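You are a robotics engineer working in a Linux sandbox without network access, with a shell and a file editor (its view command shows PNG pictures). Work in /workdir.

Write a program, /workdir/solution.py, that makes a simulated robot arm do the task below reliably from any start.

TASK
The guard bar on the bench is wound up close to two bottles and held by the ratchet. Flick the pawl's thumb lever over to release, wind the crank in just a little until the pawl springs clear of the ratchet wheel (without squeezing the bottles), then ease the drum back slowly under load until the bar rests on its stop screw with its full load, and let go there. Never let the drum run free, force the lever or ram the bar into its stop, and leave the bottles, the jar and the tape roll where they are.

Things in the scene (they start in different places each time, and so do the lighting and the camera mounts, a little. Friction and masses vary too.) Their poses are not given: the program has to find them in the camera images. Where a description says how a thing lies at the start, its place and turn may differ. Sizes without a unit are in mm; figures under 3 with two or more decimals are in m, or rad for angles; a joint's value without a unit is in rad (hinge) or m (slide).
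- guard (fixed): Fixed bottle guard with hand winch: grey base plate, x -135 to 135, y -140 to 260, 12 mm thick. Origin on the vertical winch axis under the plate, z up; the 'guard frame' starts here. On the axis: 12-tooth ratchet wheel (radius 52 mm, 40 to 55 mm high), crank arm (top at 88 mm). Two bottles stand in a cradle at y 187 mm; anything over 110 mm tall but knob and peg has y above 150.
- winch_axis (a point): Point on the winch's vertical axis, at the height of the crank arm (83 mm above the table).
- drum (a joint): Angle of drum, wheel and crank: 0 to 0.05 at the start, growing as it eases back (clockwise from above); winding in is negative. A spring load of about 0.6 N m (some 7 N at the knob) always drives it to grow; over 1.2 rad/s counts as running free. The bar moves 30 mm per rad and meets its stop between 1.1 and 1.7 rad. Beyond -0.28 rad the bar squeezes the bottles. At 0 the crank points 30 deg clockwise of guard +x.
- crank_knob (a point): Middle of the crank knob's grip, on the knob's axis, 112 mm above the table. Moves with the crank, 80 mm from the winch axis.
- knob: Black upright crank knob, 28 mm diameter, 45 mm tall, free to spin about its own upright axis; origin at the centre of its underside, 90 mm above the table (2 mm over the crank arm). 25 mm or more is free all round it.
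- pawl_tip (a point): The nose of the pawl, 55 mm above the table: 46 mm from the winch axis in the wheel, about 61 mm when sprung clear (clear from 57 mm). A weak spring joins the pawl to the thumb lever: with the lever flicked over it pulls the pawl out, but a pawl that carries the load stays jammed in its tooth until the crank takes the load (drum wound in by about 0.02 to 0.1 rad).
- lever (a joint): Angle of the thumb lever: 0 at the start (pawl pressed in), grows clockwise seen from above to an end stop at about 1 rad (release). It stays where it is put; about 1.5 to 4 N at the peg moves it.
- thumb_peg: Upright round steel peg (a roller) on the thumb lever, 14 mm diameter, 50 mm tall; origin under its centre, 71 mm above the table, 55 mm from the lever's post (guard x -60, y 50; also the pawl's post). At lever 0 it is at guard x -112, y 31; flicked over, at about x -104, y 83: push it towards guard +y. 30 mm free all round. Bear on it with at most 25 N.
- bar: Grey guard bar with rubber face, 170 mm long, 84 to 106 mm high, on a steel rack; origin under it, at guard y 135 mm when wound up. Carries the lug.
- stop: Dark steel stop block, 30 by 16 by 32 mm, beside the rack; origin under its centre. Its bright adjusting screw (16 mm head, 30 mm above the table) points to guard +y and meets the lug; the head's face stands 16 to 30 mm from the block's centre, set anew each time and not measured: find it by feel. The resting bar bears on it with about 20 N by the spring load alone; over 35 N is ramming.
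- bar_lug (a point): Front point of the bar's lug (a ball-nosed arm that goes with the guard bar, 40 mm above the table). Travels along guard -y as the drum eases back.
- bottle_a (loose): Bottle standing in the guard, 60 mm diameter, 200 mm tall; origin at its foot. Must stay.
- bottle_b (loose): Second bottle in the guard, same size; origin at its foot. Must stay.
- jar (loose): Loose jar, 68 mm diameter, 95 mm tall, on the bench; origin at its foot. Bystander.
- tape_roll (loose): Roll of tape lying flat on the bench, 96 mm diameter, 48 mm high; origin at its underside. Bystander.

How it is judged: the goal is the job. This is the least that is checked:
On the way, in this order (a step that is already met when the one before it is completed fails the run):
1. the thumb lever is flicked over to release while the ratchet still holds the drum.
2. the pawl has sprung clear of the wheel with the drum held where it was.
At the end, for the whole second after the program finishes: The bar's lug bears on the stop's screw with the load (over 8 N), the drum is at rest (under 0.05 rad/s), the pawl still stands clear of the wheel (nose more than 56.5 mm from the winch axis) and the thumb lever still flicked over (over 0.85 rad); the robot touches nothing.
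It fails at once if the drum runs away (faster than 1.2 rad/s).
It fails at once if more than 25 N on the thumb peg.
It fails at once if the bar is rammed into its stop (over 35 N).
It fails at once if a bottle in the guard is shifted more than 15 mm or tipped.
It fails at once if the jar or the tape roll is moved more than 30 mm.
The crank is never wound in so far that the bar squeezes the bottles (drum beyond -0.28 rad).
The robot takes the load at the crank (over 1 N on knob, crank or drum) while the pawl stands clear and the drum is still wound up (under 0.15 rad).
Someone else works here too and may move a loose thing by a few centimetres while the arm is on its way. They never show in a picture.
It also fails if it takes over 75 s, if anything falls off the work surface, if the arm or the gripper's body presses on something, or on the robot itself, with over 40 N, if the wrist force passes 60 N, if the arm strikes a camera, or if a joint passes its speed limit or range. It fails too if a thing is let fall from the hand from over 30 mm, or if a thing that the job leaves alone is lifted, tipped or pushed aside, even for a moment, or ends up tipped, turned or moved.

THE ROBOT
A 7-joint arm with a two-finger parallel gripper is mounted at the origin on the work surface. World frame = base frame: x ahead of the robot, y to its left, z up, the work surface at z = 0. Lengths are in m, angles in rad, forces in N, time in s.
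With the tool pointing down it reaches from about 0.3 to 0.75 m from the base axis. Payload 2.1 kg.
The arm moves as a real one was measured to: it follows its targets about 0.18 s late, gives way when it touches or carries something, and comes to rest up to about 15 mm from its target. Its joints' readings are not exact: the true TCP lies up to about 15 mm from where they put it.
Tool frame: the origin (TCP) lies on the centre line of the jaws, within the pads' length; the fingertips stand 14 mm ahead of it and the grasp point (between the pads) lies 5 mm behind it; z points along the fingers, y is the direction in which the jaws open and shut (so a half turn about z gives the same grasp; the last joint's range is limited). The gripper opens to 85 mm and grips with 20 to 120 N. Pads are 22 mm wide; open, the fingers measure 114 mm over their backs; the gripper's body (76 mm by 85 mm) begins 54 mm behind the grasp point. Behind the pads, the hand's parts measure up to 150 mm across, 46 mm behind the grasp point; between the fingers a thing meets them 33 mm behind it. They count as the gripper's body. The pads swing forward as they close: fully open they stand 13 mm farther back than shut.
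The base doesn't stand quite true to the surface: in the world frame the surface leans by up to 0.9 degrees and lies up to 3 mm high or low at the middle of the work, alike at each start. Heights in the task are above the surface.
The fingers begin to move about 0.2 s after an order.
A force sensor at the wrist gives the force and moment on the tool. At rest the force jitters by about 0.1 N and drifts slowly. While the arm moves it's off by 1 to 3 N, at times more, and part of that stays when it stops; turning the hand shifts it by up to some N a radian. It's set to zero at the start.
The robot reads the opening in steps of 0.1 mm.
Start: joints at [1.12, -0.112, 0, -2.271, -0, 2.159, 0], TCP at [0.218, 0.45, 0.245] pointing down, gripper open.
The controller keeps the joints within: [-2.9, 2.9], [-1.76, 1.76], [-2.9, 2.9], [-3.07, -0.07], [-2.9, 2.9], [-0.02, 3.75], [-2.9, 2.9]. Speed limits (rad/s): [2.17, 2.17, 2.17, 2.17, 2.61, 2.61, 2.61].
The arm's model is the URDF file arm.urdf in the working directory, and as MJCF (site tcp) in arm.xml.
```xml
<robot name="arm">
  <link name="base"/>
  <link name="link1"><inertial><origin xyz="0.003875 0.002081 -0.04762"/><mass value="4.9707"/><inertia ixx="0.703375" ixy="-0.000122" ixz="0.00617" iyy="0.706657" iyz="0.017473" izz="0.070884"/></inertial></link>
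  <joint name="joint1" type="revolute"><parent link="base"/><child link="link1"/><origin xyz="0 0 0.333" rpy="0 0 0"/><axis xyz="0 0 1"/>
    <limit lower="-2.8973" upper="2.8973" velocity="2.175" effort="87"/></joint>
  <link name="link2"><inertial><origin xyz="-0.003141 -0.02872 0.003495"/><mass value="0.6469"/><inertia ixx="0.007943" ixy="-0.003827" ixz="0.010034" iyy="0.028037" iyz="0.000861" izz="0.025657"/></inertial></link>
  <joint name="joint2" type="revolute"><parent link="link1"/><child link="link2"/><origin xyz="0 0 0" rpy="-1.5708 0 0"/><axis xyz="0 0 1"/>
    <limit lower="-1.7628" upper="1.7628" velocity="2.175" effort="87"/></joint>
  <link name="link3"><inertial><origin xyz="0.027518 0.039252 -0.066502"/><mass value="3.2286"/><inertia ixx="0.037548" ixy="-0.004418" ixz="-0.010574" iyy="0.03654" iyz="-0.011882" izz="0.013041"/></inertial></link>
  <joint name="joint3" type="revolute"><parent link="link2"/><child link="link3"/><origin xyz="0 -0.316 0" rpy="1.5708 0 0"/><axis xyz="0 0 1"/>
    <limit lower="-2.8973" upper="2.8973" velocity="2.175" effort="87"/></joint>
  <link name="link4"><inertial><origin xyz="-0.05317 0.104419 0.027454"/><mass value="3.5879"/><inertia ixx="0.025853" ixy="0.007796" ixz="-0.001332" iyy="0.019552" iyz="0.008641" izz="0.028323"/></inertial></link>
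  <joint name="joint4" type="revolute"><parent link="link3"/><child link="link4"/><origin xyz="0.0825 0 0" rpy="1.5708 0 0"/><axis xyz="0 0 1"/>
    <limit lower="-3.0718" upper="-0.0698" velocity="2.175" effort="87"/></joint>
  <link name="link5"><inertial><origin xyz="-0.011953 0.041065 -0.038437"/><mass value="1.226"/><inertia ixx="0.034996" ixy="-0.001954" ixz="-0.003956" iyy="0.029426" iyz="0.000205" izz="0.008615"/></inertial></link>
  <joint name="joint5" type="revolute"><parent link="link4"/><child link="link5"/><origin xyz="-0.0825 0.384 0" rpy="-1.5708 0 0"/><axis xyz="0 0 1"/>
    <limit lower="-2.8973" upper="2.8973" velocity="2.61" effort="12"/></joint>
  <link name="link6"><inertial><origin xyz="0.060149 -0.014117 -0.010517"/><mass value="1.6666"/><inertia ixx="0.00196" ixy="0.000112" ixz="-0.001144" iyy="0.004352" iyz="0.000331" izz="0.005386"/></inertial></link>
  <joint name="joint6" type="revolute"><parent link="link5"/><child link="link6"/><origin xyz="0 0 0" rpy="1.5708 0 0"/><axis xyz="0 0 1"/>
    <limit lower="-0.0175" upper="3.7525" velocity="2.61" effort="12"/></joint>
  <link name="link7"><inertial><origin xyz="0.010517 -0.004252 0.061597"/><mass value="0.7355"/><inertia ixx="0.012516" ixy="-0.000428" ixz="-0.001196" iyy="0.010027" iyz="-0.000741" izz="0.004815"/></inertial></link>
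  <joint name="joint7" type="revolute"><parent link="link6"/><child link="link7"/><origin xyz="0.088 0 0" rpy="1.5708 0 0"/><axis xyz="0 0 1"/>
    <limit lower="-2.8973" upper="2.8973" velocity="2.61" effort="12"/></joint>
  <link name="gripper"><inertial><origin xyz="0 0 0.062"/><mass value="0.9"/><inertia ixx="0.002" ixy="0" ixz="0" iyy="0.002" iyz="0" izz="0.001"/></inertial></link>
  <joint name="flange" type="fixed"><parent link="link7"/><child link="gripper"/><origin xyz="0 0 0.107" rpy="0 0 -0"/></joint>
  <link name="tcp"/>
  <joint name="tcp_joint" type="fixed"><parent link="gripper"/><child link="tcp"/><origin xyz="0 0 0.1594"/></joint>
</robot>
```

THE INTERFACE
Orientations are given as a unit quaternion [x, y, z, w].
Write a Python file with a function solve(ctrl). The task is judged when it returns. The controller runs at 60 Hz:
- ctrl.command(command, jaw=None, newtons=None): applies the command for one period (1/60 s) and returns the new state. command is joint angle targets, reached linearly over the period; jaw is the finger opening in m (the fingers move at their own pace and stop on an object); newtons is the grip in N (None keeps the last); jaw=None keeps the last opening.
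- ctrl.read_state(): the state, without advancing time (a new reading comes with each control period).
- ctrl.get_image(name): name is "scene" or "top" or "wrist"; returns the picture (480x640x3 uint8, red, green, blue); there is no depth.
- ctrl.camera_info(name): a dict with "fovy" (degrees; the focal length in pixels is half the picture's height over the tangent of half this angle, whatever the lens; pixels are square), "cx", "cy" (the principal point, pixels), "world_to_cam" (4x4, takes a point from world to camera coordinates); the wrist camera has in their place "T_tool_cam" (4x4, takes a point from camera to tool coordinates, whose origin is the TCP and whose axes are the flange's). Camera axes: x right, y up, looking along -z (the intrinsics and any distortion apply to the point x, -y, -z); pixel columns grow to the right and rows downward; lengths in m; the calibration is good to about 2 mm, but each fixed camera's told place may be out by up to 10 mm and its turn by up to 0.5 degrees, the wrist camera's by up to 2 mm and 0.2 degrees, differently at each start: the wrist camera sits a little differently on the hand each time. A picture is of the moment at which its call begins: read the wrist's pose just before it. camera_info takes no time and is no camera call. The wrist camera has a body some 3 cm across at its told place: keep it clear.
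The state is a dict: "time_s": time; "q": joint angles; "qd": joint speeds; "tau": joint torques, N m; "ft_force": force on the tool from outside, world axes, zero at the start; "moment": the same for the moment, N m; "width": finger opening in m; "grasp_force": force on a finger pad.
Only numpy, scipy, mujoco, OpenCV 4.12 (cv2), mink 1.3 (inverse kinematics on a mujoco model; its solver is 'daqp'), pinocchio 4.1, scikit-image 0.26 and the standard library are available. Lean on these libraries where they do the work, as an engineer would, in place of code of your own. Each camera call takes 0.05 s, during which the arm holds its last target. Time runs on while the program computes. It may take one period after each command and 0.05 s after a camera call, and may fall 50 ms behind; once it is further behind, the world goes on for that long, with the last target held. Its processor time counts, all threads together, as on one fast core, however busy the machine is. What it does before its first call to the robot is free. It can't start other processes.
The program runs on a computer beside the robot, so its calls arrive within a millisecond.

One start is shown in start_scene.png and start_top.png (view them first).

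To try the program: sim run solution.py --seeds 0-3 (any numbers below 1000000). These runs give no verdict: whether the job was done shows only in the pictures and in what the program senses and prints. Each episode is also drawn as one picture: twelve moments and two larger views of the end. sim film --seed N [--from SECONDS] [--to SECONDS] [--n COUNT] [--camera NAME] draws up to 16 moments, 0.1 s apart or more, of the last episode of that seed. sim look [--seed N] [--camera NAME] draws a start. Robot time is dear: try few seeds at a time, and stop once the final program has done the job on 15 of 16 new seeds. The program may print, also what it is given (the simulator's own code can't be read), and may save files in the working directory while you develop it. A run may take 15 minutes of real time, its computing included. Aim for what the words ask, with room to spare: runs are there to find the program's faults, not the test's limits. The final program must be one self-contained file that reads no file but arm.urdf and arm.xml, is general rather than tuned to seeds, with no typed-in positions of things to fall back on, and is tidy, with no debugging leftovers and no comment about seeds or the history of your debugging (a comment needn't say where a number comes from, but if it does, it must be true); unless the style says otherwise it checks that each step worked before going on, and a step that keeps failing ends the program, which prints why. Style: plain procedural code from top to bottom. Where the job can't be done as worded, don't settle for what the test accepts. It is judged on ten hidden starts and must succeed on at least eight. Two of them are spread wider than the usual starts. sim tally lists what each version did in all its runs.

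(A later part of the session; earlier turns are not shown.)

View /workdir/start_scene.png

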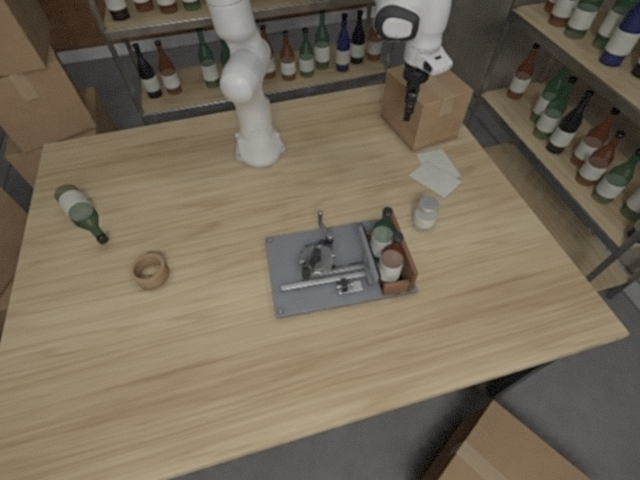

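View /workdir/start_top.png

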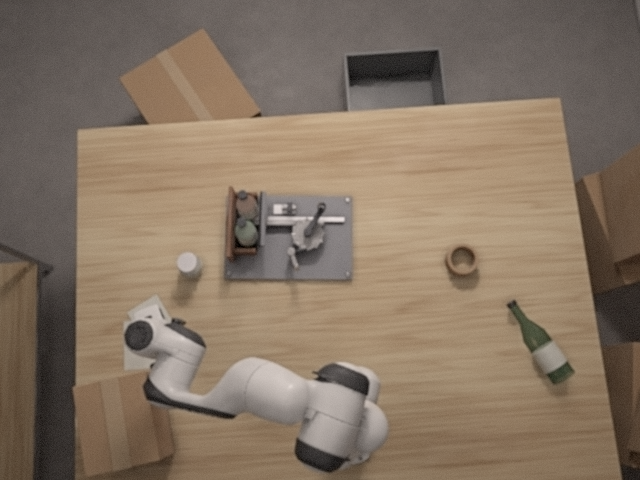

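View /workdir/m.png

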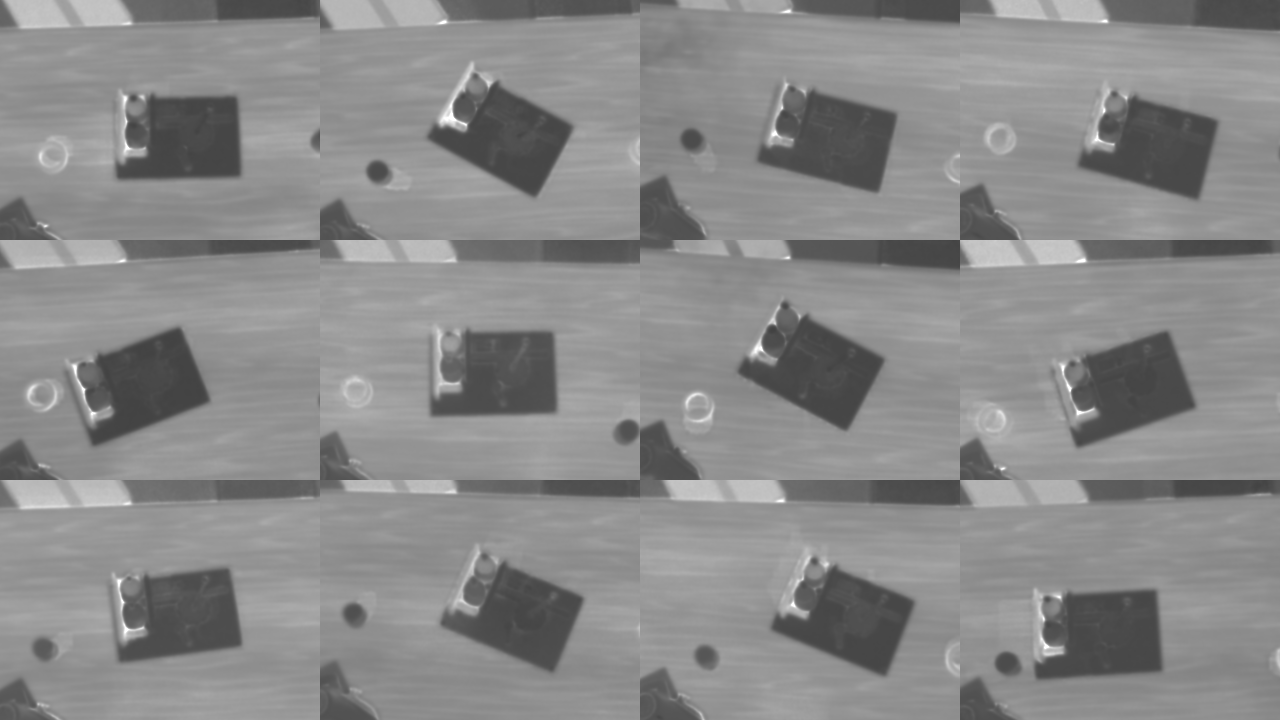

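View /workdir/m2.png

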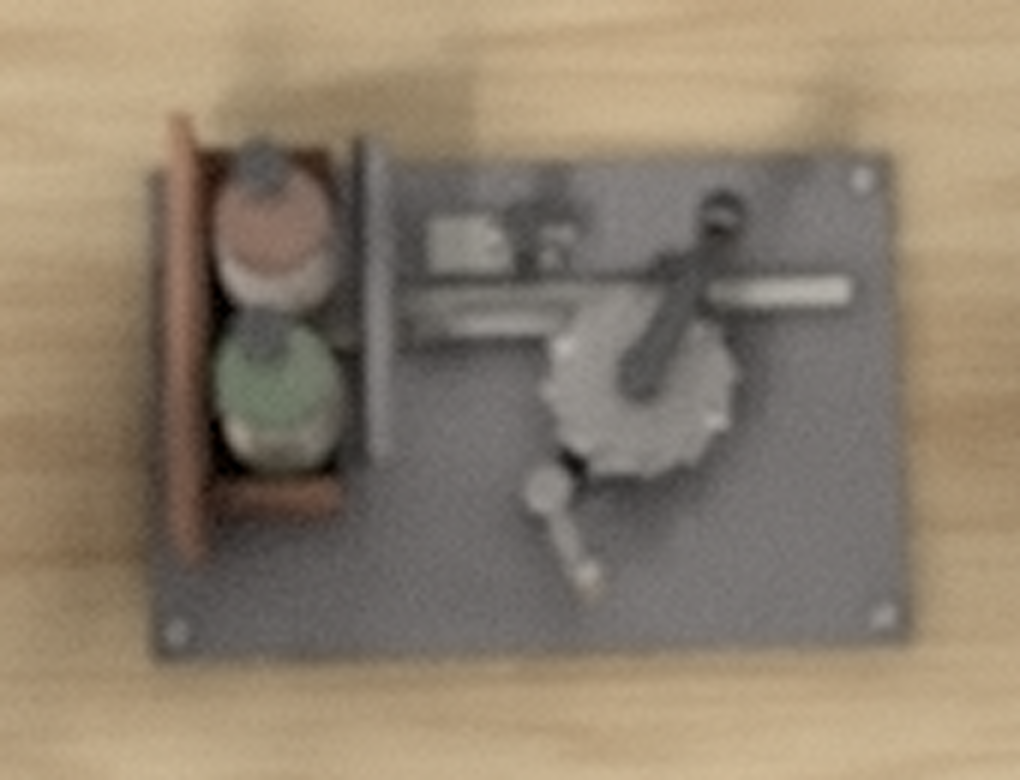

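```bash
cd /workdir; cat > base.py <<'E'
import numpy as np, cv2, mujoco, mink, pickle, time
from scipy.spatial.transform import Rotation as Rot, Slerp
DT=1/60
MODEL=mujoco.MjModel.from_xml_path('arm.xml')
CFG=mink.Configuration(MODEL)
TASK=mink.FrameTask('tcp','site',position_cost=1.0,orientation_cost=0.5,lm_damping=1e-3)
POST=mink.PostureTask(MODEL,cost=[0,0,0.02,0,0,0,0]); POST.set_target(np.zeros(7))
LIM=[mink.ConfigurationLimit(MODEL)]
def fk(q):
    CFG.update(np.asarray(q,float)); return CFG.get_transform_frame_to_world('tcp','site').as_matrix()
def ik(T,q,n=2):
    CFG.update(np.asarray(q,float)); TASK.set_target(mink.SE3.from_matrix(T))
    for _ in range(n):
        CFG.integrate_inplace(mink.solve_ik(CFG,[TASK,POST],1.0,'daqp',damping=1e-6,limits=LIM),1.0)
    return CFG.q.copy()
def pose(p,R):
    T=np.eye(4);T[:3,:3]=R;T[:3,3]=p;return T
def rz(a): return Rot.from_euler('z',a).as_matrix()
def down(yaw,tilt=0): return Rot.from_euler('ZXY',[yaw,np.pi,tilt]).as_matrix()
FLIP=np.diag([1.,-1,-1,1])
def camera(info,q=None):
    f=240/np.tan(np.radians(info['fovy'])/2)
    K=np.array([[f,0,info['cx']],[0,f,info['cy']],[0,0,1]])
    E=info['world_to_cam'] if q is None else np.linalg.inv(fk(q)@info['T_tool_cam'])
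    return K,FLIP@E
def project(cam,P):
    K,E=cam; c=(np.asarray(P)@E[:3,:3].T+E[:3,3])@K.T
    return c[...,:2]/c[...,2:]
def warmth(im):
    f=cv2.GaussianBlur(im.astype(np.float32),(0,0),1)
    return (f[...,0]-f[...,2])/(f[...,0]+f[...,2]+10)
def coarse(im,cam):
    s=0.005
    xs,ys=np.arange(0.0,1.05,s),np.arange(-0.7,0.7,s)
    X,Y=np.meshgrid(xs,ys,indexing='ij')
    uv=project(cam,np.stack([X,Y,0*X+0.012],-1)).astype(np.float32)
    plan=cv2.remap(warmth(im),uv[...,0],uv[...,1],cv2.INTER_LINEAR,borderMode=cv2.BORDER_REPLICATE)
    g=np.arange(-56,57)*s; U,V=np.meshgrid(g,g,indexing='ij'); best=(-1e9,)
    for yaw in np.radians(np.arange(-180,180,4)):
        x=np.cos(yaw)*U+np.sin(yaw)*V; y=-np.sin(yaw)*U+np.cos(yaw)*V+0.06
        out=np.maximum(abs(x)-0.135,abs(y-0.06)-0.2)
        grey=(out<0)&((y<0.14)|(x<-0.08)); wood=(out>0)&(out<0.035)
        k=(wood/wood.sum()-grey/grey.sum()).astype(np.float32)
        _,v,_,(j,i)=cv2.minMaxLoc(cv2.filter2D(plan,-1,k))
        if v>best[0]: best=(v,yaw,xs[i],ys[j])
    v,yaw,x,y=best
    return pose(np.array([x,y,0])-rz(yaw)@[0,0.06,0],rz(yaw)),v
E
cat > probe1b.py <<'E'
def solve(ctrl):
    log=[];shots=[]
    top=(ctrl.camera_info('top'),ctrl.get_image('top'))
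    G,v=coarse(top[1],camera(top[0])); yaw=np.arctan2(G[1,0],G[0,0]); print(G[:3,3],np.degrees(yaw),v)
    S={'q':ctrl.read_state()['q']}
    def go(T,dur,jaw=None,wait=0.8):
        T0=fk(S['q']); sl=Slerp([0,1],Rot.from_matrix([T0[:3,:3],T[:3,:3]])); n=int(dur*60)
        for i in range(n+int(wait*60)):
            u=min(1,(i+1)/n);u=u**3*(10-15*u+6*u*u)
            S['q']=ik(pose(T0[:3,3]*(1-u)+T[:3,3]*u,sl(u).as_matrix()),S['q'])
            s=ctrl.command(S['q'],jaw=jaw); log.append((S['q'],s))
        print(round(s['time_s'],2),np.round((fk(s['q'])-T)[:3,3]*1000,1),s['ft_force'].round(1))
    def shot():
        s=ctrl.read_state(); shots.append((s,ctrl.camera_info('wrist'),ctrl.get_image('wrist')))
    def at(p,a,t=0): return pose((G@[*p,1])[:3],down(yaw+a,t))
    T=fk(S['q']);T[2,3]=0.32; go(T,0.8,wait=0)
    go(at([0,0,0.30],0),2.5);shot()
    go(at([0.0,0,0.2],0),1.5);shot()
    go(at([-0.112,0.0,0.18],0),1.5,jaw=0);shot()
    go(at([0.069,-0.04,0.19],-0.52),2,jaw=0.05);shot()
    go(at([0.069,-0.04,0.19],-0.52,-0.35),1.5);shot()
    go(at([0.069,-0.04,0.19],0.5),1.5);shot()
    pickle.dump(dict(top=top,G=G,log=log,shots=shots),open(f'd/p1_{time.time():.3f}.pkl','wb'))
E
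cat base.py probe1b.py > probe1.py; time sim run probe1.py --seeds 1-2; python -c "
import pickle,glob,cv2,numpy as np
for k,f in enumerate(sorted(glob.glob('d/p1*'))):
    D=pickle.load(open(f,'rb'));I=[s[2][...,::-1] for s in D['shots']]
    cv2.imwrite(f'm{k}.png',np.vstack([np.hstack(I[:3]),np.hstack(I[3:])]))
"
```

View /workdir/m0.png

View /workdir/m1.png

```text
seed 1: ran (17.97 s, 0.22 s of it while the program computed)
  peaks (forces smoothed over 0.04 s; joint_speed as a share of its limit): {'wrist_N': 1.23, 'joint_speed': 0.41}
  printed:
    [0.555 0.015 0.   ] 0.0 0.1419019252061844
    1.07 [ 0.9  1.7 -9.2] [-1.  -0.1  1.2]
    4.37 [-3.1 -0.4 -0.2] [-4.1 -0.2  0.1]
    6.72 [ 1.4 -0.5  4.4] [-4.1 -0.2  0.2]
    9.07 [ 5.8 -1.2 -0.2] [-4.  -0.1  0.2]
    11.92 [-4.3  0.1  1.7] [-5.5  1.   0.1]
    14.27 [-3.7 -2.9  1.4] [-4.4  0.7  0.4]
    16.62 [6.2 1.9 0.1] [-2.1 -0.7  0.2]
seed 2: ran (17.96 s, 0.21 s of it while the program computed)
  peaks (forces smoothed over 0.04 s; joint_speed as a share of its limit): {'wrist_N': 1.22, 'joint_speed': 0.44}
  printed:
    [ 0.55320484 -0.01588289  0.        ] -31.999999999999993 0.14036381244659424
    1.06 [ 0.9  1.8 -9.2] [-0.4 -0.7  1.5]
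    4.36 [-3.3 -0.  -0.3] [-2.  -0.7  0.3]
    6.71 [ 1.2 -0.5  4.3] [-1.8 -0.6  0.2]
    9.06 [ 5.9 -2.5 -0.5] [-1.6 -0.8  0.1]
    11.91 [-4.3  1.6  1.5] [-2.5 -0.1  0.2]
    14.26 [-4.7 -1.5  0.9] [-2.1 -0.2  0. ]
    16.61 [ 6.3  1.1 -0. ] [-1.2 -0.8  0.1]
seed 1 drawn, picture: /workdir/pics/film_4_1.png
seed 2 drawn, picture: /workdir/pics/film_4_2.png
2 run

real	0m24.421s
user	0m0.026s
sys	0m0.004s
```

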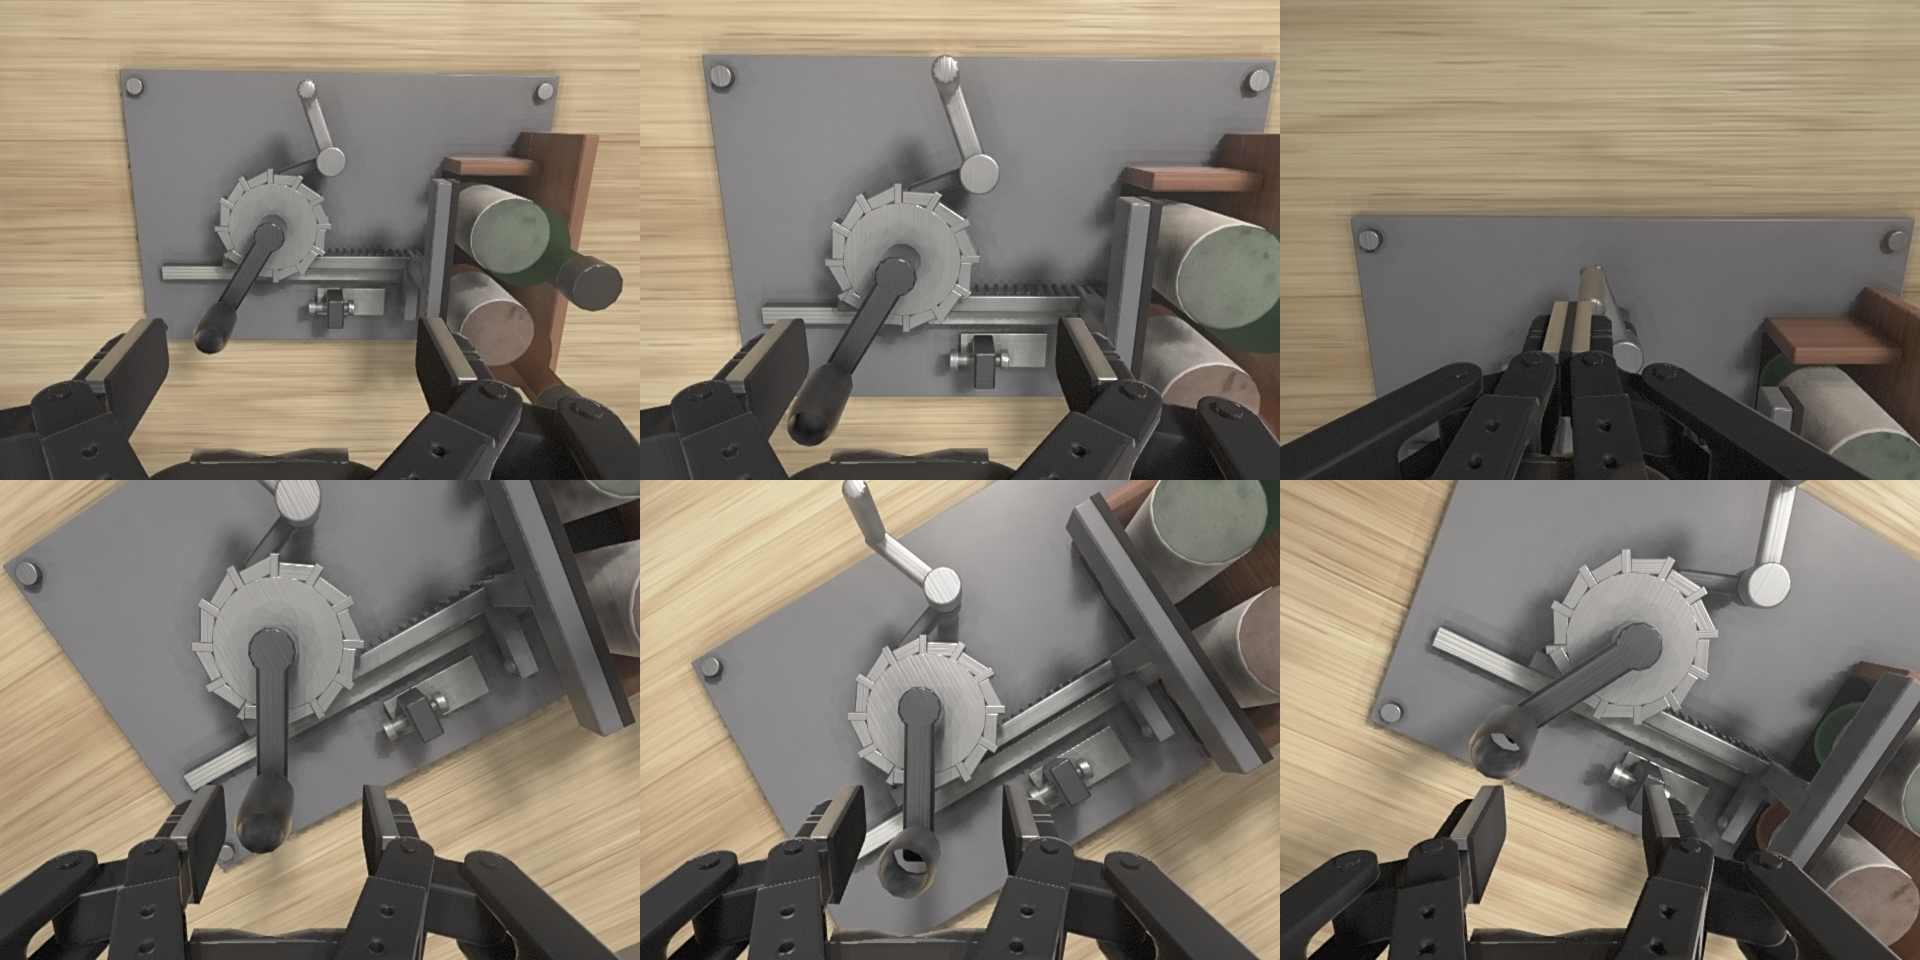

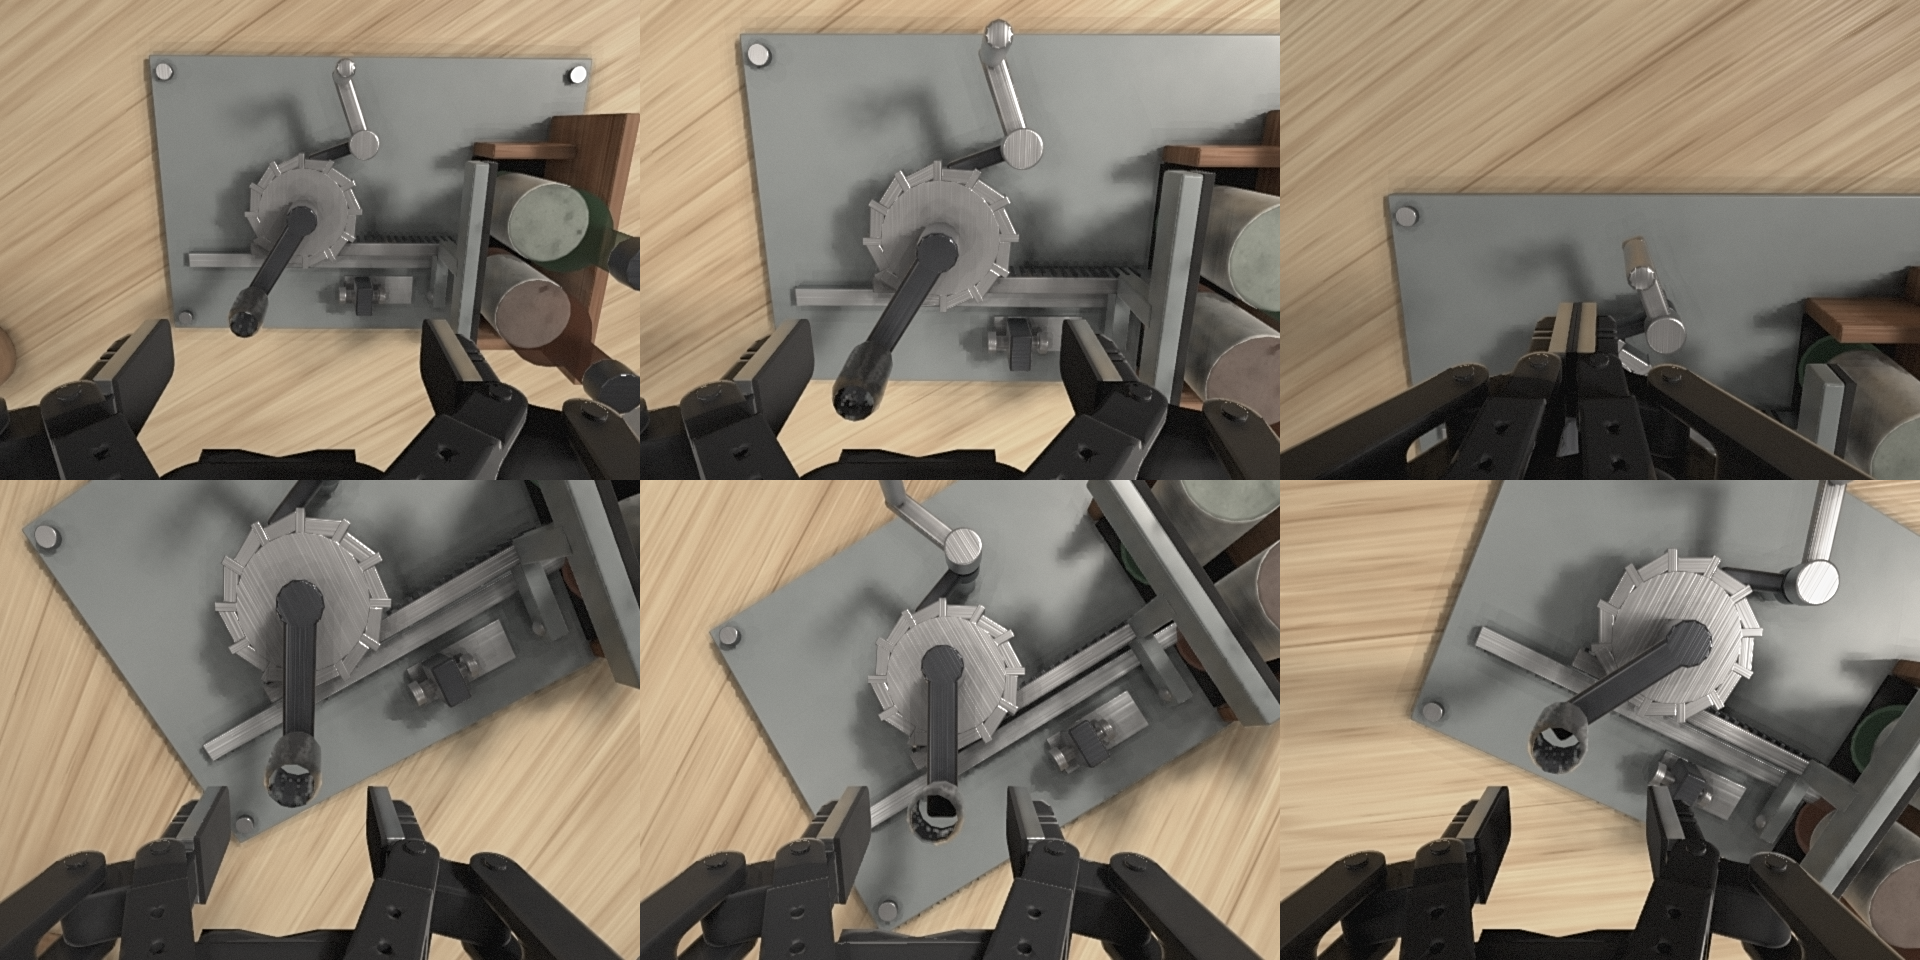

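```bash
cd /workdir; cat > vis.py <<'E'
from base import *
from scipy.optimize import least_squares
from scipy.ndimage import map_coordinates, gaussian_filter1d
def sample(img,uv): return map_coordinates(img,[uv[...,1],uv[...,0]],order=1,cval=np.nan)
def tf(T,P): return np.asarray(P)@T[:3,:3].T+T[:3,3]
def plate_pts(eye):
    C=np.array([[-.135,-.14],[.135,-.14],[.135,.26],[-.135,.26]]);P=[];N=[]
    for a,b in zip(C,np.roll(C,-1,0)):
        d=(b-a)/np.linalg.norm(b-a);n=np.array([d[1],-d[0],0]);z=0.012 if (eye[:2]-a)@n[:2]<0 else 0
        for u in np.linspace(.03,.97,50):
            p=a+(b-a)*u
            if p[1]>0.11 and p[0]>-0.09: continue
            P.append([*p,z]);N.append(n)
    return np.array(P),np.array(N)
def edges(w,cam,G,reach):
    eye=np.linalg.inv(cam[1]@G)[:3,3]; P,N=plate_pts(eye)
    uv=project(cam,tf(G,P)); t=project(cam,tf(G,P+1e-3*np.cross([0,0,1],N)))-uv
    t/=np.linalg.norm(t,axis=1)[:,None]; n=np.c_[-t[:,1],t[:,0]]
    s=np.arange(-reach-4,reach+4.1,0.5)
    prof=sample(w,uv[:,None]+n[:,None]*s[None,:,None])
    g=prof[:,8:]-prof[:,:-8]; s=s[4:-4]
    g=np.nan_to_num(g); k=g.argmax(1); ok=g.max(1)>0.07
    wt=np.clip(g-0.6*g.max(1)[:,None],0,None)*(abs(s[None]-s[k][:,None])<4)
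    off=(wt*s).sum(1)/(wt.sum(1)+1e-9)
    return P[ok],(uv+n*off[:,None])[ok],n[ok]
def fit(im,cam,G,tiltw=100):
    w=warmth(im);G0=G;x=np.zeros(6)
    mk=lambda x:G0@pose(x[:3],Rot.from_rotvec(x[3:]).as_matrix())
    for reach in (35,12,5):
        P,uv,n=edges(w,cam,mk(x),reach)
        f=lambda x:np.r_[((project(cam,tf(mk(x),P))-uv)*n).sum(1),x[3:5]*tiltw,x[:3]*20]
        r=least_squares(f,x,loss='soft_l1' if reach>20 else 'cauchy',f_scale=1,x_scale=0.01);x=r.x
    return mk(x),x,P,uv,r.fun[:len(P)]
def plan(im,cam,G,z,half=0.16,s=0.0005):
    g=np.arange(-half,half,s);X,Y=np.meshgrid(g,g[::-1])
    uv=project(cam,tf(G,np.stack([X,Y,0*X+z],-1))).astype(np.float32)
    return cv2.remap(im,uv[...,0],uv[...,1],cv2.INTER_LINEAR)
if __name__=='__main__':
  import glob
  np.set_printoptions(suppress=True,linewidth=150)
  import matplotlib; matplotlib.use('Agg')
E
sed -i '/^if __name__/,$d' vis.py
cat > t2.py <<'E'
from vis import *
import glob
np.set_printoptions(suppress=True,linewidth=150)
for k,f in enumerate(sorted(glob.glob('d/p1*'))):
    D=pickle.load(open(f,'rb'));out=[]
    for s,info,im in D['shots']:
        cam=camera(info,s['q']);t=time.time()
        G,x,P,uv,r=fit(im,cam,D['G'],20)
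        print((x[:3]*1000).round(1),np.degrees(x[3:]).round(2),len(P),np.median(abs(r)).round(2),(abs(r)<1).sum(),round(time.time()-t,3),'knob',((tf(G,[.069,-.04,.112])-tf(D['G'],[.069,-.04,.112]))*1000).round(1))
        o=im.copy()
        for p,e in zip(uv,r): cv2.circle(o,tuple(p.round().astype(int)),2,(0,255,0) if abs(e)<.5 else ((255,0,0) if e>0 else (0,0,255)),-1)
        for c,rad in (((0,0,.055),.052),((.069,-.04,.135),.014),((.069,-.04,.09),.014),((-.112,.031,.121),.007),((-.06,.05,.071),.012),((0,0,.088),.012)):
            a=np.linspace(0,6.283,40);pp=project(cam,tf(G,np.array(c)+rad*np.c_[np.cos(a),np.sin(a),0*a]))
            cv2.polylines(o,[(pp*16).astype(np.int32)],True,(255,255,0),1,cv2.LINE_AA,4)
        out.append(o[...,::-1])
    cv2.imwrite(f'm{k}.png',np.vstack([np.hstack(out[:3]),np.hstack(out[3:])]))
E
python t2.py
```

View /workdir/m0.png

```text
[ 24.3 -34.9   7.2] [-0.5  -1.5   0.33] 129 0.06 129 0.033 knob [ 21.5 -33.5   9.3]
[23.1  0.2  9.1] [-0.43 -0.07  0.54] 70 0.08 68 0.017 knob [23.4  1.7  9.5]
[ 27.2 -16.5  -7.3] [ 0.04 -0.75  0.76] 56 0.09 56 0.02 knob [ 26.3 -15.7  -6.4]
[21.1  0.2  6.1] [-0.8  -0.06  0.65] 37 0.11 36 0.017 knob [21.4  2.6  6.7]
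[20.4  0.1  2.6] [-0.86 -0.04  0.31] 44 0.1 44 0.016 knob [20.5  2.2  3.2]
[22.5  0.2  5.4] [-0.59 -0.06  0.5 ] 37 0.09 34 0.017 knob [22.7  2.   5.9]
[10.5 -7.5  5.9] [ 0.19 -1.1   0.54] 138 0.13 135 0.019 knob [  3.6 -10.7   7.1]
[ 8.  -5.8  5.6] [ 0.31 -1.45  0.8 ] 114 0.1 108 0.019 knob [ 2.  -7.7  7.1]
[ 22.6 -43.7 -75. ] [ 0.48 -1.42  0.95] 91 0.11 89 0.026 knob [ -5.7 -47.7 -73.7]
[  7.  -10.    3.7] [-0.07 -1.43  0.76] 80 0.1 80 0.019 knob [ -0.8 -10.1   5.5]
[  6.9 -12.7   1.1] [-0.16 -1.36  0.53] 93 0.12 92 0.018 knob [ -2.3 -12.3   2.9]
[ 6.4 -7.8  3.9] [-0.05 -0.98  0.68] 65 0.08 65 0.017 knob [ 0.6 -8.5  5.1]
```

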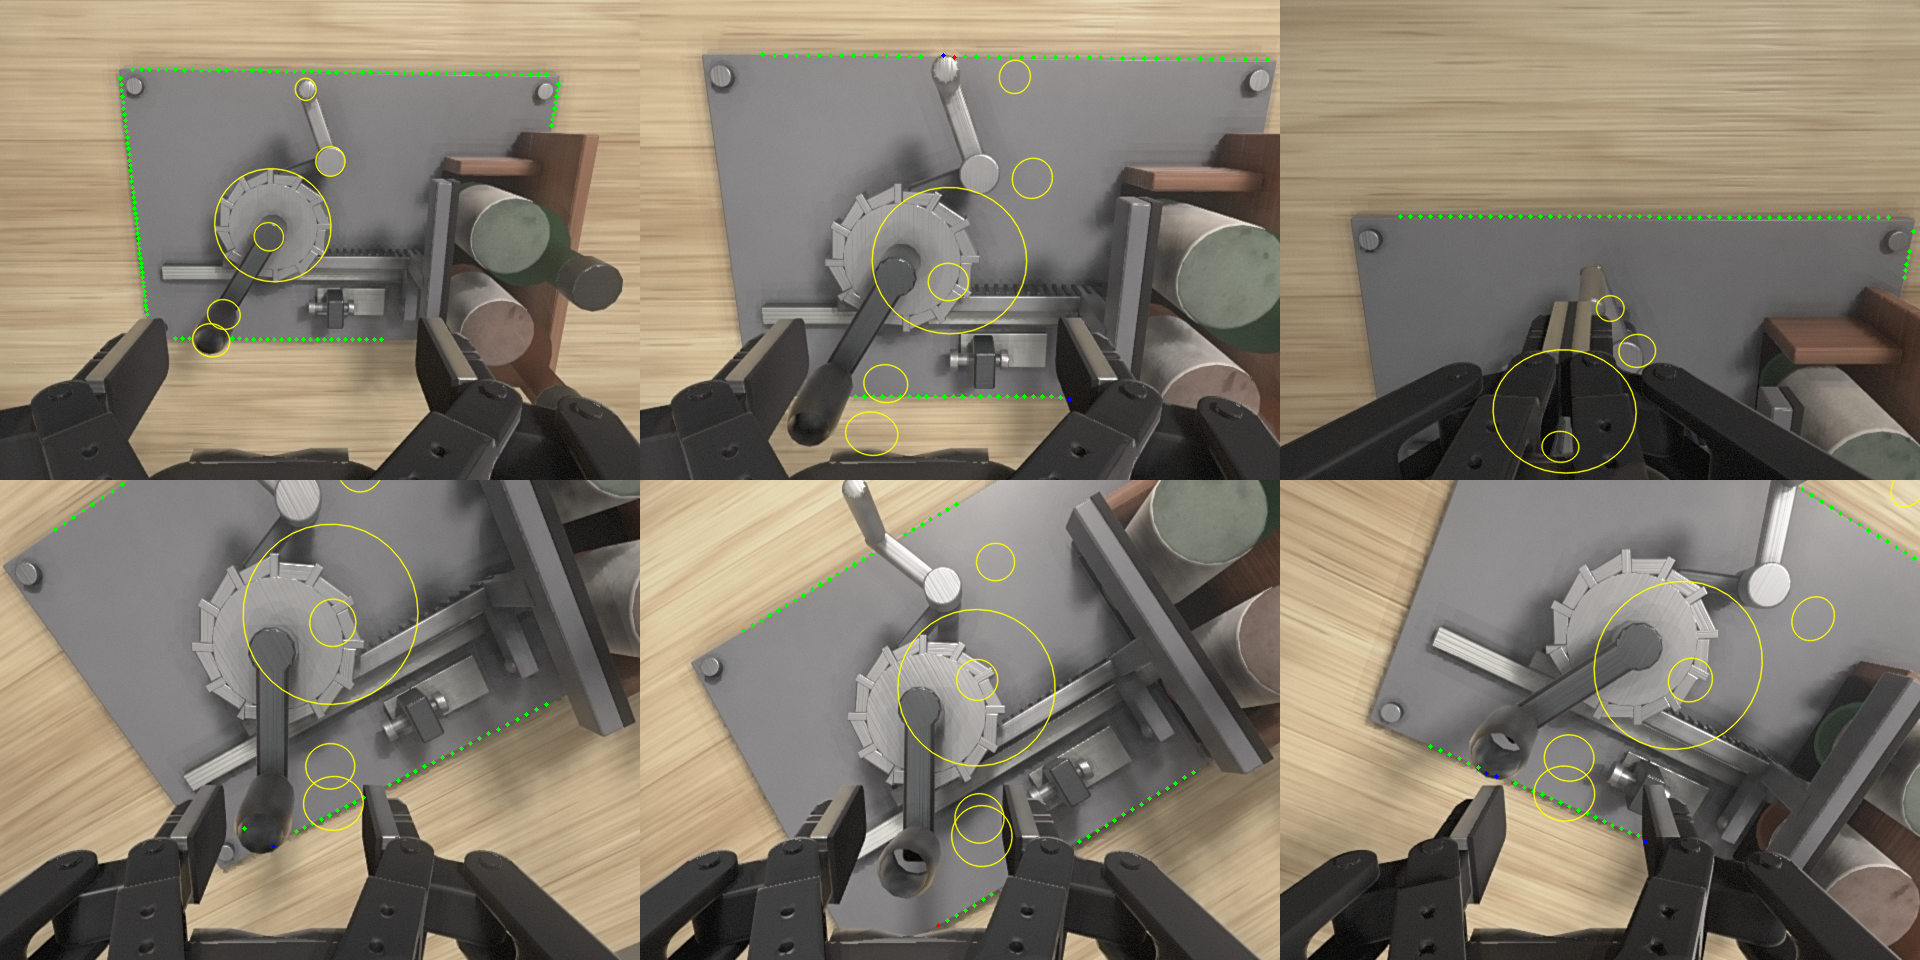

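```bash
cd /workdir; cat > t2.py <<'E'
from vis import *
import glob
np.set_printoptions(suppress=True,linewidth=150)
for k,f in enumerate(sorted(glob.glob('d/p1*'))):
    D=pickle.load(open(f,'rb'));out=[];G0=None
    for s,info,im in D['shots']:
        cam=camera(info,s['q']);t=time.time()
        if G0 is None: G0=fit(im,cam,D['G'],20)[0]
        G,x,P,uv,r=fit(im,cam,G0,20)
        print((x[:3]*1000).round(1),np.degrees(x[3:]).round(2),len(P),np.median(abs(r)).round(2),(abs(r)<1).sum(),round(time.time()-t,3),'knob',((tf(G,[.069,-.04,.112])-tf(G0,[.069,-.04,.112]))*1000).round(1),'peg',((tf(G,[-.112,.031,.112])-tf(G0,[-.112,.031,.112]))*1000).round(1))
        out.append(plan(im,cam,G,.055,.12,.0004)[...,::-1])
    cv2.imwrite(f'm{k}.png',np.vstack([np.hstack(out[:3]),np.hstack(out[3:])]))
    L=D['log'];qc=np.array([l[0] for l in L]);q=np.array([l[1]['q'] for l in L]);t=np.array([l[1]['time_s'] for l in L])
    for i in range(0,len(L),20): print(round(t[i],2),((q[i]-qc[i])*1000).round(1),((qc[i]-qc[i-1])*60).round(2),L[i][1]['ft_force'].round(1)) if k==0 else 0
E
python t2.py
```

View /workdir/m0.png

```text
[-0.  0.  0.] [-0. -0.  0.] 129 0.06 129 0.044 knob [-0.  0.  0.] peg [-0.  0. -0.]
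[-1.3  3.1  0.1] [0.04 0.07 0.22] 123 0.09 123 0.016 knob [-1.   3.3 -0. ] peg [-1.3  2.6  0.3]
[-0.   8.6  2.3] [-0.15  0.04  0.3 ] 81 0.08 81 0.019 knob [0.1 9.2 2.3] peg [-0.2  8.3  2.2]
[-4.1 -0.  -1. ] [-0.21 -0.09  0.27] 78 0.09 76 0.018 knob [-4.   0.7 -0.8] peg [-4.3 -0.2 -1.4]
[-4.8 -2.  -3.2] [-0.33  0.14 -0.02] 77 0.08 77 0.018 knob [-4.4 -1.4 -3.2] peg [-4.4 -1.4 -3.2]
[-2.5  1.  -1.5] [-0.09  0.23  0.15] 73 0.06 70 0.018 knob [-1.9  1.4 -1.8] peg [-2.1  0.9 -1.2]
0.28 [-0.  0. -0. -0.  0. -0.  0.] [ 69.6  -25.27   0.   -23.83   0.    -1.34  32.4 ] [ 0.1 -0.   0.1]
0.62 [ -0.   28.3  -0.  -39.5   0.   69.7   0. ] [-0.   -0.16  0.    0.27 -0.   -0.43  0.  ] [-0.3  0.4 -1.2]
0.95 [ -0.   18.8   0.  -43.7   0.   69.1   0. ] [ 0.   -0.03 -0.    0.09 -0.   -0.12  0.  ] [0.3 0.3 0.3]
1.28 [ 5.6 -0.5  0.  -5.3 -0.  16.4 -0.7] [-0.07 -0.05 -0.   -0.06  0.    0.01  0.01] [0.2 0.5 0.2]
1.62 [51.4 45.3 -0.9 46.3 -0.1  4.1 -7.4] [-0.36 -0.22 -0.   -0.24  0.    0.02  0.02] [-1.7  2.2 -1.1]
1.95 [116.6  84.2  -7.6  89.8  -0.2  -8.3  -6.8] [-0.73 -0.21 -0.   -0.23  0.    0.02 -0.04] [ 1.   1.9 -0.9]
2.28 [165.5  37.6 -15.3  49.5  -0.3 -19.   15.9] [-0.91  0.11  0.    0.07  0.    0.04 -0.08] [0.8 0.7 2.2]
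2.62 [152.  -61.3 -18.2 -43.2  -0.2 -20.9  18.3] [-0.72  0.41  0.    0.38 -0.    0.03  0.03] [-0.9 -0.1  3.4]
2.95 [  95.5 -109.7  -18.3 -111.1   -0.1    8.1   -8.1] [-0.38  0.37  0.    0.39 -0.   -0.03  0.09] [-5.4 -1.8  0.5]
3.28 [ 40.8 -65.6 -18.3 -77.1  -0.   18.3 -30.9] [-0.1   0.12  0.    0.14 -0.   -0.02  0.04] [-2.7 -0.4 -0.8]
3.62 [ 15.4 -22.2 -18.3 -32.2  -0.   20.3 -23. ] [ 0. -0.  0.  0.  0. -0.  0.] [-3.4 -0.6 -0.6]
3.95 [ 15.  -18.8 -15.6 -26.2   0.   20.3 -17.4] [ 0.  0.  0. -0. -0.  0.  0.] [-4.1 -0.2 -0.2]
4.28 [ 15.  -18.8 -15.6 -26.1   0.   20.3 -17. ] [ 0.  0.  0. -0. -0.  0.  0.] [-4.1 -0.1 -0.1]
4.67 [ 15.  -21.  -15.6 -19.7   0.   11.5 -17. ] [-0.    0.02 -0.   -0.07 -0.    0.09  0.  ] [-4.1 -0.3 -0. ]
5.0 [ 15.  -26.  -15.6  24.7   0.  -50.5 -16.8] [-0.    0.1   0.   -0.18 -0.    0.27  0.  ] [-4.6 -0.8  1.2]
5.33 [ 15.  -20.7 -15.6  48.1   0.  -74.8 -16.7] [-0.    0.13 -0.   -0.15 -0.    0.28  0.  ] [-4.6 -0.9  0.2]
5.67 [ 15.   -9.  -15.6  31.2   0.  -49.2 -16.7] [-0.    0.05 -0.   -0.04 -0.    0.1   0.  ] [-3.5 -0.8 -0.5]
6.0 [ 15.    2.9 -15.6  18.3   0.  -24.1 -16.7] [ 0. -0. -0. -0.  0.  0.  0.] [-4.5 -0.5  0.1]
6.33 [ 15.    2.9 -15.6  18.1   0.  -22.8 -16.7] [ 0.  0.  0.  0. -0.  0.  0.] [-4.2 -0.   0.2]
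6.67 [ 14.9   2.9 -15.6  18.1   0.  -22.8 -16.7] [ 0.  0.  0.  0. -0.  0.  0.] [-4.2 -0.2  0.4]
7.05 [ 14.7  16.9 -15.6  39.    0.  -29.9 -16.9] [ 0.   -0.13  0.   -0.19 -0.    0.07  0.  ] [-3.7 -0.3  0.2]
7.38 [ 13.   85.2 -15.6 119.3   0.  -49.7 -18.3] [ 0.01 -0.32  0.   -0.47 -0.    0.15  0.01] [-4.  -0.7  0.3]
7.72 [ 10.2 108.  -14.1 141.7   0.  -54.8 -19.3] [ 0.01 -0.31 -0.   -0.42 -0.    0.11  0.01] [-3.4 -0.4  0.8]
8.05 [  8.3  70.  -12.3  87.5   0.  -38.7 -19.2] [ 0.   -0.09 -0.   -0.12 -0.    0.03  0.  ] [-5.1  0.8 -0.8]
8.38 [  8.1  29.4 -11.9  36.4   0.  -23.9 -18.7] [0. 0. 0. 0. 0. 0. 0.] [-4.1 -0.4  0.6]
8.72 [  8.1  26.7 -11.9  32.5   0.  -21.4 -18.6] [ 0.  0. -0.  0. -0.  0.  0.] [-3.9 -0.2  0.1]
9.05 [  8.1  26.7 -11.9  32.5   0.  -21.3 -18.6] [ 0.  0. -0.  0. -0. -0.  0.] [-3.9 -0.2  0.2]
9.43 [ 11.3  11.1 -11.9  14.6   0.  -18.3 -28.7] [-0.03  0.13 -0.    0.15 -0.   -0.02  0.11] [-3.9 -0.1  0.2]
9.77 [ 22.  -69.1 -11.9 -76.1  -0.    4.3 -60.8] [-0.06  0.35 -0.    0.43  0.   -0.08  0.31] [-4.7 -0.   0.8]
10.1 [  24.3 -125.2  -11.9 -146.8    0.    43.8  -90.9] [-0.07  0.45 -0.    0.61  0.   -0.16  0.42] [-2.9  0.1  0.2]
10.43 [  21.1 -118.7  -11.9 -157.5    0.    61.4  -92.2] [-0.05  0.37  0.    0.55  0.   -0.17  0.35] [-4.9  0.3  1.5]
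10.77 [  16.   -79.3  -11.9 -112.1    0.    50.4  -62.1] [-0.02  0.16  0.    0.25  0.   -0.09  0.15] [-6.   1.6 -0.4]
11.1 [ 12.3 -32.1 -11.9 -46.9   0.   27.7 -25.9] [-0.  0.  0.  0.  0. -0.  0.] [-5.4  0.9  0.4]
11.43 [ 12.1 -21.5 -11.9 -30.4   0.   20.  -16.9] [-0. -0. -0. -0.  0.  0. -0.] [-5.6  0.9  0. ]
11.77 [ 12.1 -21.5 -11.9 -29.7   0.   19.3 -16.3] [ 0.  0. -0.  0.  0.  0.  0.] [-5.2  0.9  0.1]
12.15 [ 12.9 -24.6 -11.9 -35.3  -2.9  26.3 -13.8] [-0.01  0.04 -0.    0.08  0.04 -0.1  -0.03] [-5.3  0.9 -0.1]
12.48 [ 21.7 -59.5 -11.9 -93.4 -39.5  87.6  17. ] [-0.06  0.23 -0.    0.4   0.17 -0.49 -0.13] [-5.9  1.4  0.5]
12.82 [  29.6  -99.2  -11.9 -151.4  -54.6  133.9   52.3] [-0.07  0.33  0.    0.55  0.15 -0.61 -0.1 ] [-4.7  1.1  0.6]
13.15 [  24.7  -90.   -11.9 -135.3  -40.6  106.2   41.5] [-0.03  0.18  0.    0.29  0.06 -0.3  -0.03] [-4.8  1.3  1.2]
13.48 [ 16.6 -39.8 -11.9 -60.7 -25.   40.8  30.9] [ 0.  0. -0.  0.  0. -0. -0.] [-4.7  0.3  0.6]
13.82 [ 16.1 -26.6 -11.7 -38.4 -23.1  25.9  30. ] [ 0.  0. -0.  0.  0.  0.  0.] [-4.1  0.5  0.2]
14.15 [ 16.1 -26.5 -11.7 -36.9 -23.1  24.7  29.9] [ 0.  0. -0.  0.  0.  0.  0.] [-4.5  0.8  0.4]
14.53 [ 13.5 -20.9 -11.6 -28.5 -17.2  15.9  49.4] [ 0.03 -0.07  0.   -0.1  -0.07  0.11 -0.26] [-4.7  0.8  0.3]
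14.87 [ -9.5  38.5  -6.2  65.1  35.9 -70.7 162.5] [ 0.09 -0.28  0.   -0.45 -0.22  0.48 -0.95] [-4.8 -0.5  1.4]
15.2 [ -12.7  105.2   -1.7  170.7   44.6 -141.   234.8] [ 0.05 -0.32  0.   -0.55 -0.13  0.64 -1.09] [-4.1 -1.2 -1.4]
15.53 [  -0.5   79.3   -0.8  133.2   19.7 -106.8  170.3] [ 0.   -0.12 -0.   -0.22 -0.01  0.28 -0.49] [-3.3  0.1  0.2]
15.87 [  0.1  33.   -0.8  54.5  15.3 -35.6  45.2] [-0. -0. -0. -0.  0.  0.  0.] [-2.8 -1.2  0. ]
16.2 [  0.1  24.1  -0.8  38.8  15.3 -24.5  22.5] [-0. -0. -0.  0.  0. -0.  0.] [-2.5 -0.8  0. ]
16.53 [  0.1  24.   -0.8  38.2  15.3 -23.8  20.8] [-0. -0. -0. -0.  0.  0. -0.] [-2.2 -0.7 -0. ]
[-0. -0. -0.] [ 0.01 -0.01 -0.  ] 138 0.13 135 0.034 knob [-0. -0. -0.] peg [-0. -0. -0.]
[-2.5  1.7 -0.3] [ 0.13 -0.36  0.26] 114 0.1 108 0.022 knob [-1.7  3.  -0. ] peg [-2.4  2.5 -1. ]
[-1.4  4.9 -2.8] [-0.05 -0.24  0.33] 82 0.12 81 0.018 knob [ 1.5  5.4 -2.5] peg [ 0.6  4.8 -3.3]
[-3.8 -2.5 -1.9] [-0.14 -0.43  0.27] 80 0.1 80 0.018 knob [-4.8  0.7 -1.4] peg [-5.5  0.1 -2.9]
[-3.8 -5.2 -4.7] [-0.35 -0.26 -0.  ] 93 0.12 92 0.019 knob [-6.  -1.6 -4.2] peg [-5.9 -1.6 -5.5]
[-4.2 -0.3 -2. ] [-0.16 -0.03  0.17] 65 0.09 65 0.018 knob [-3.4  2.3 -2. ] peg [-3.9  1.9 -2.3]
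```

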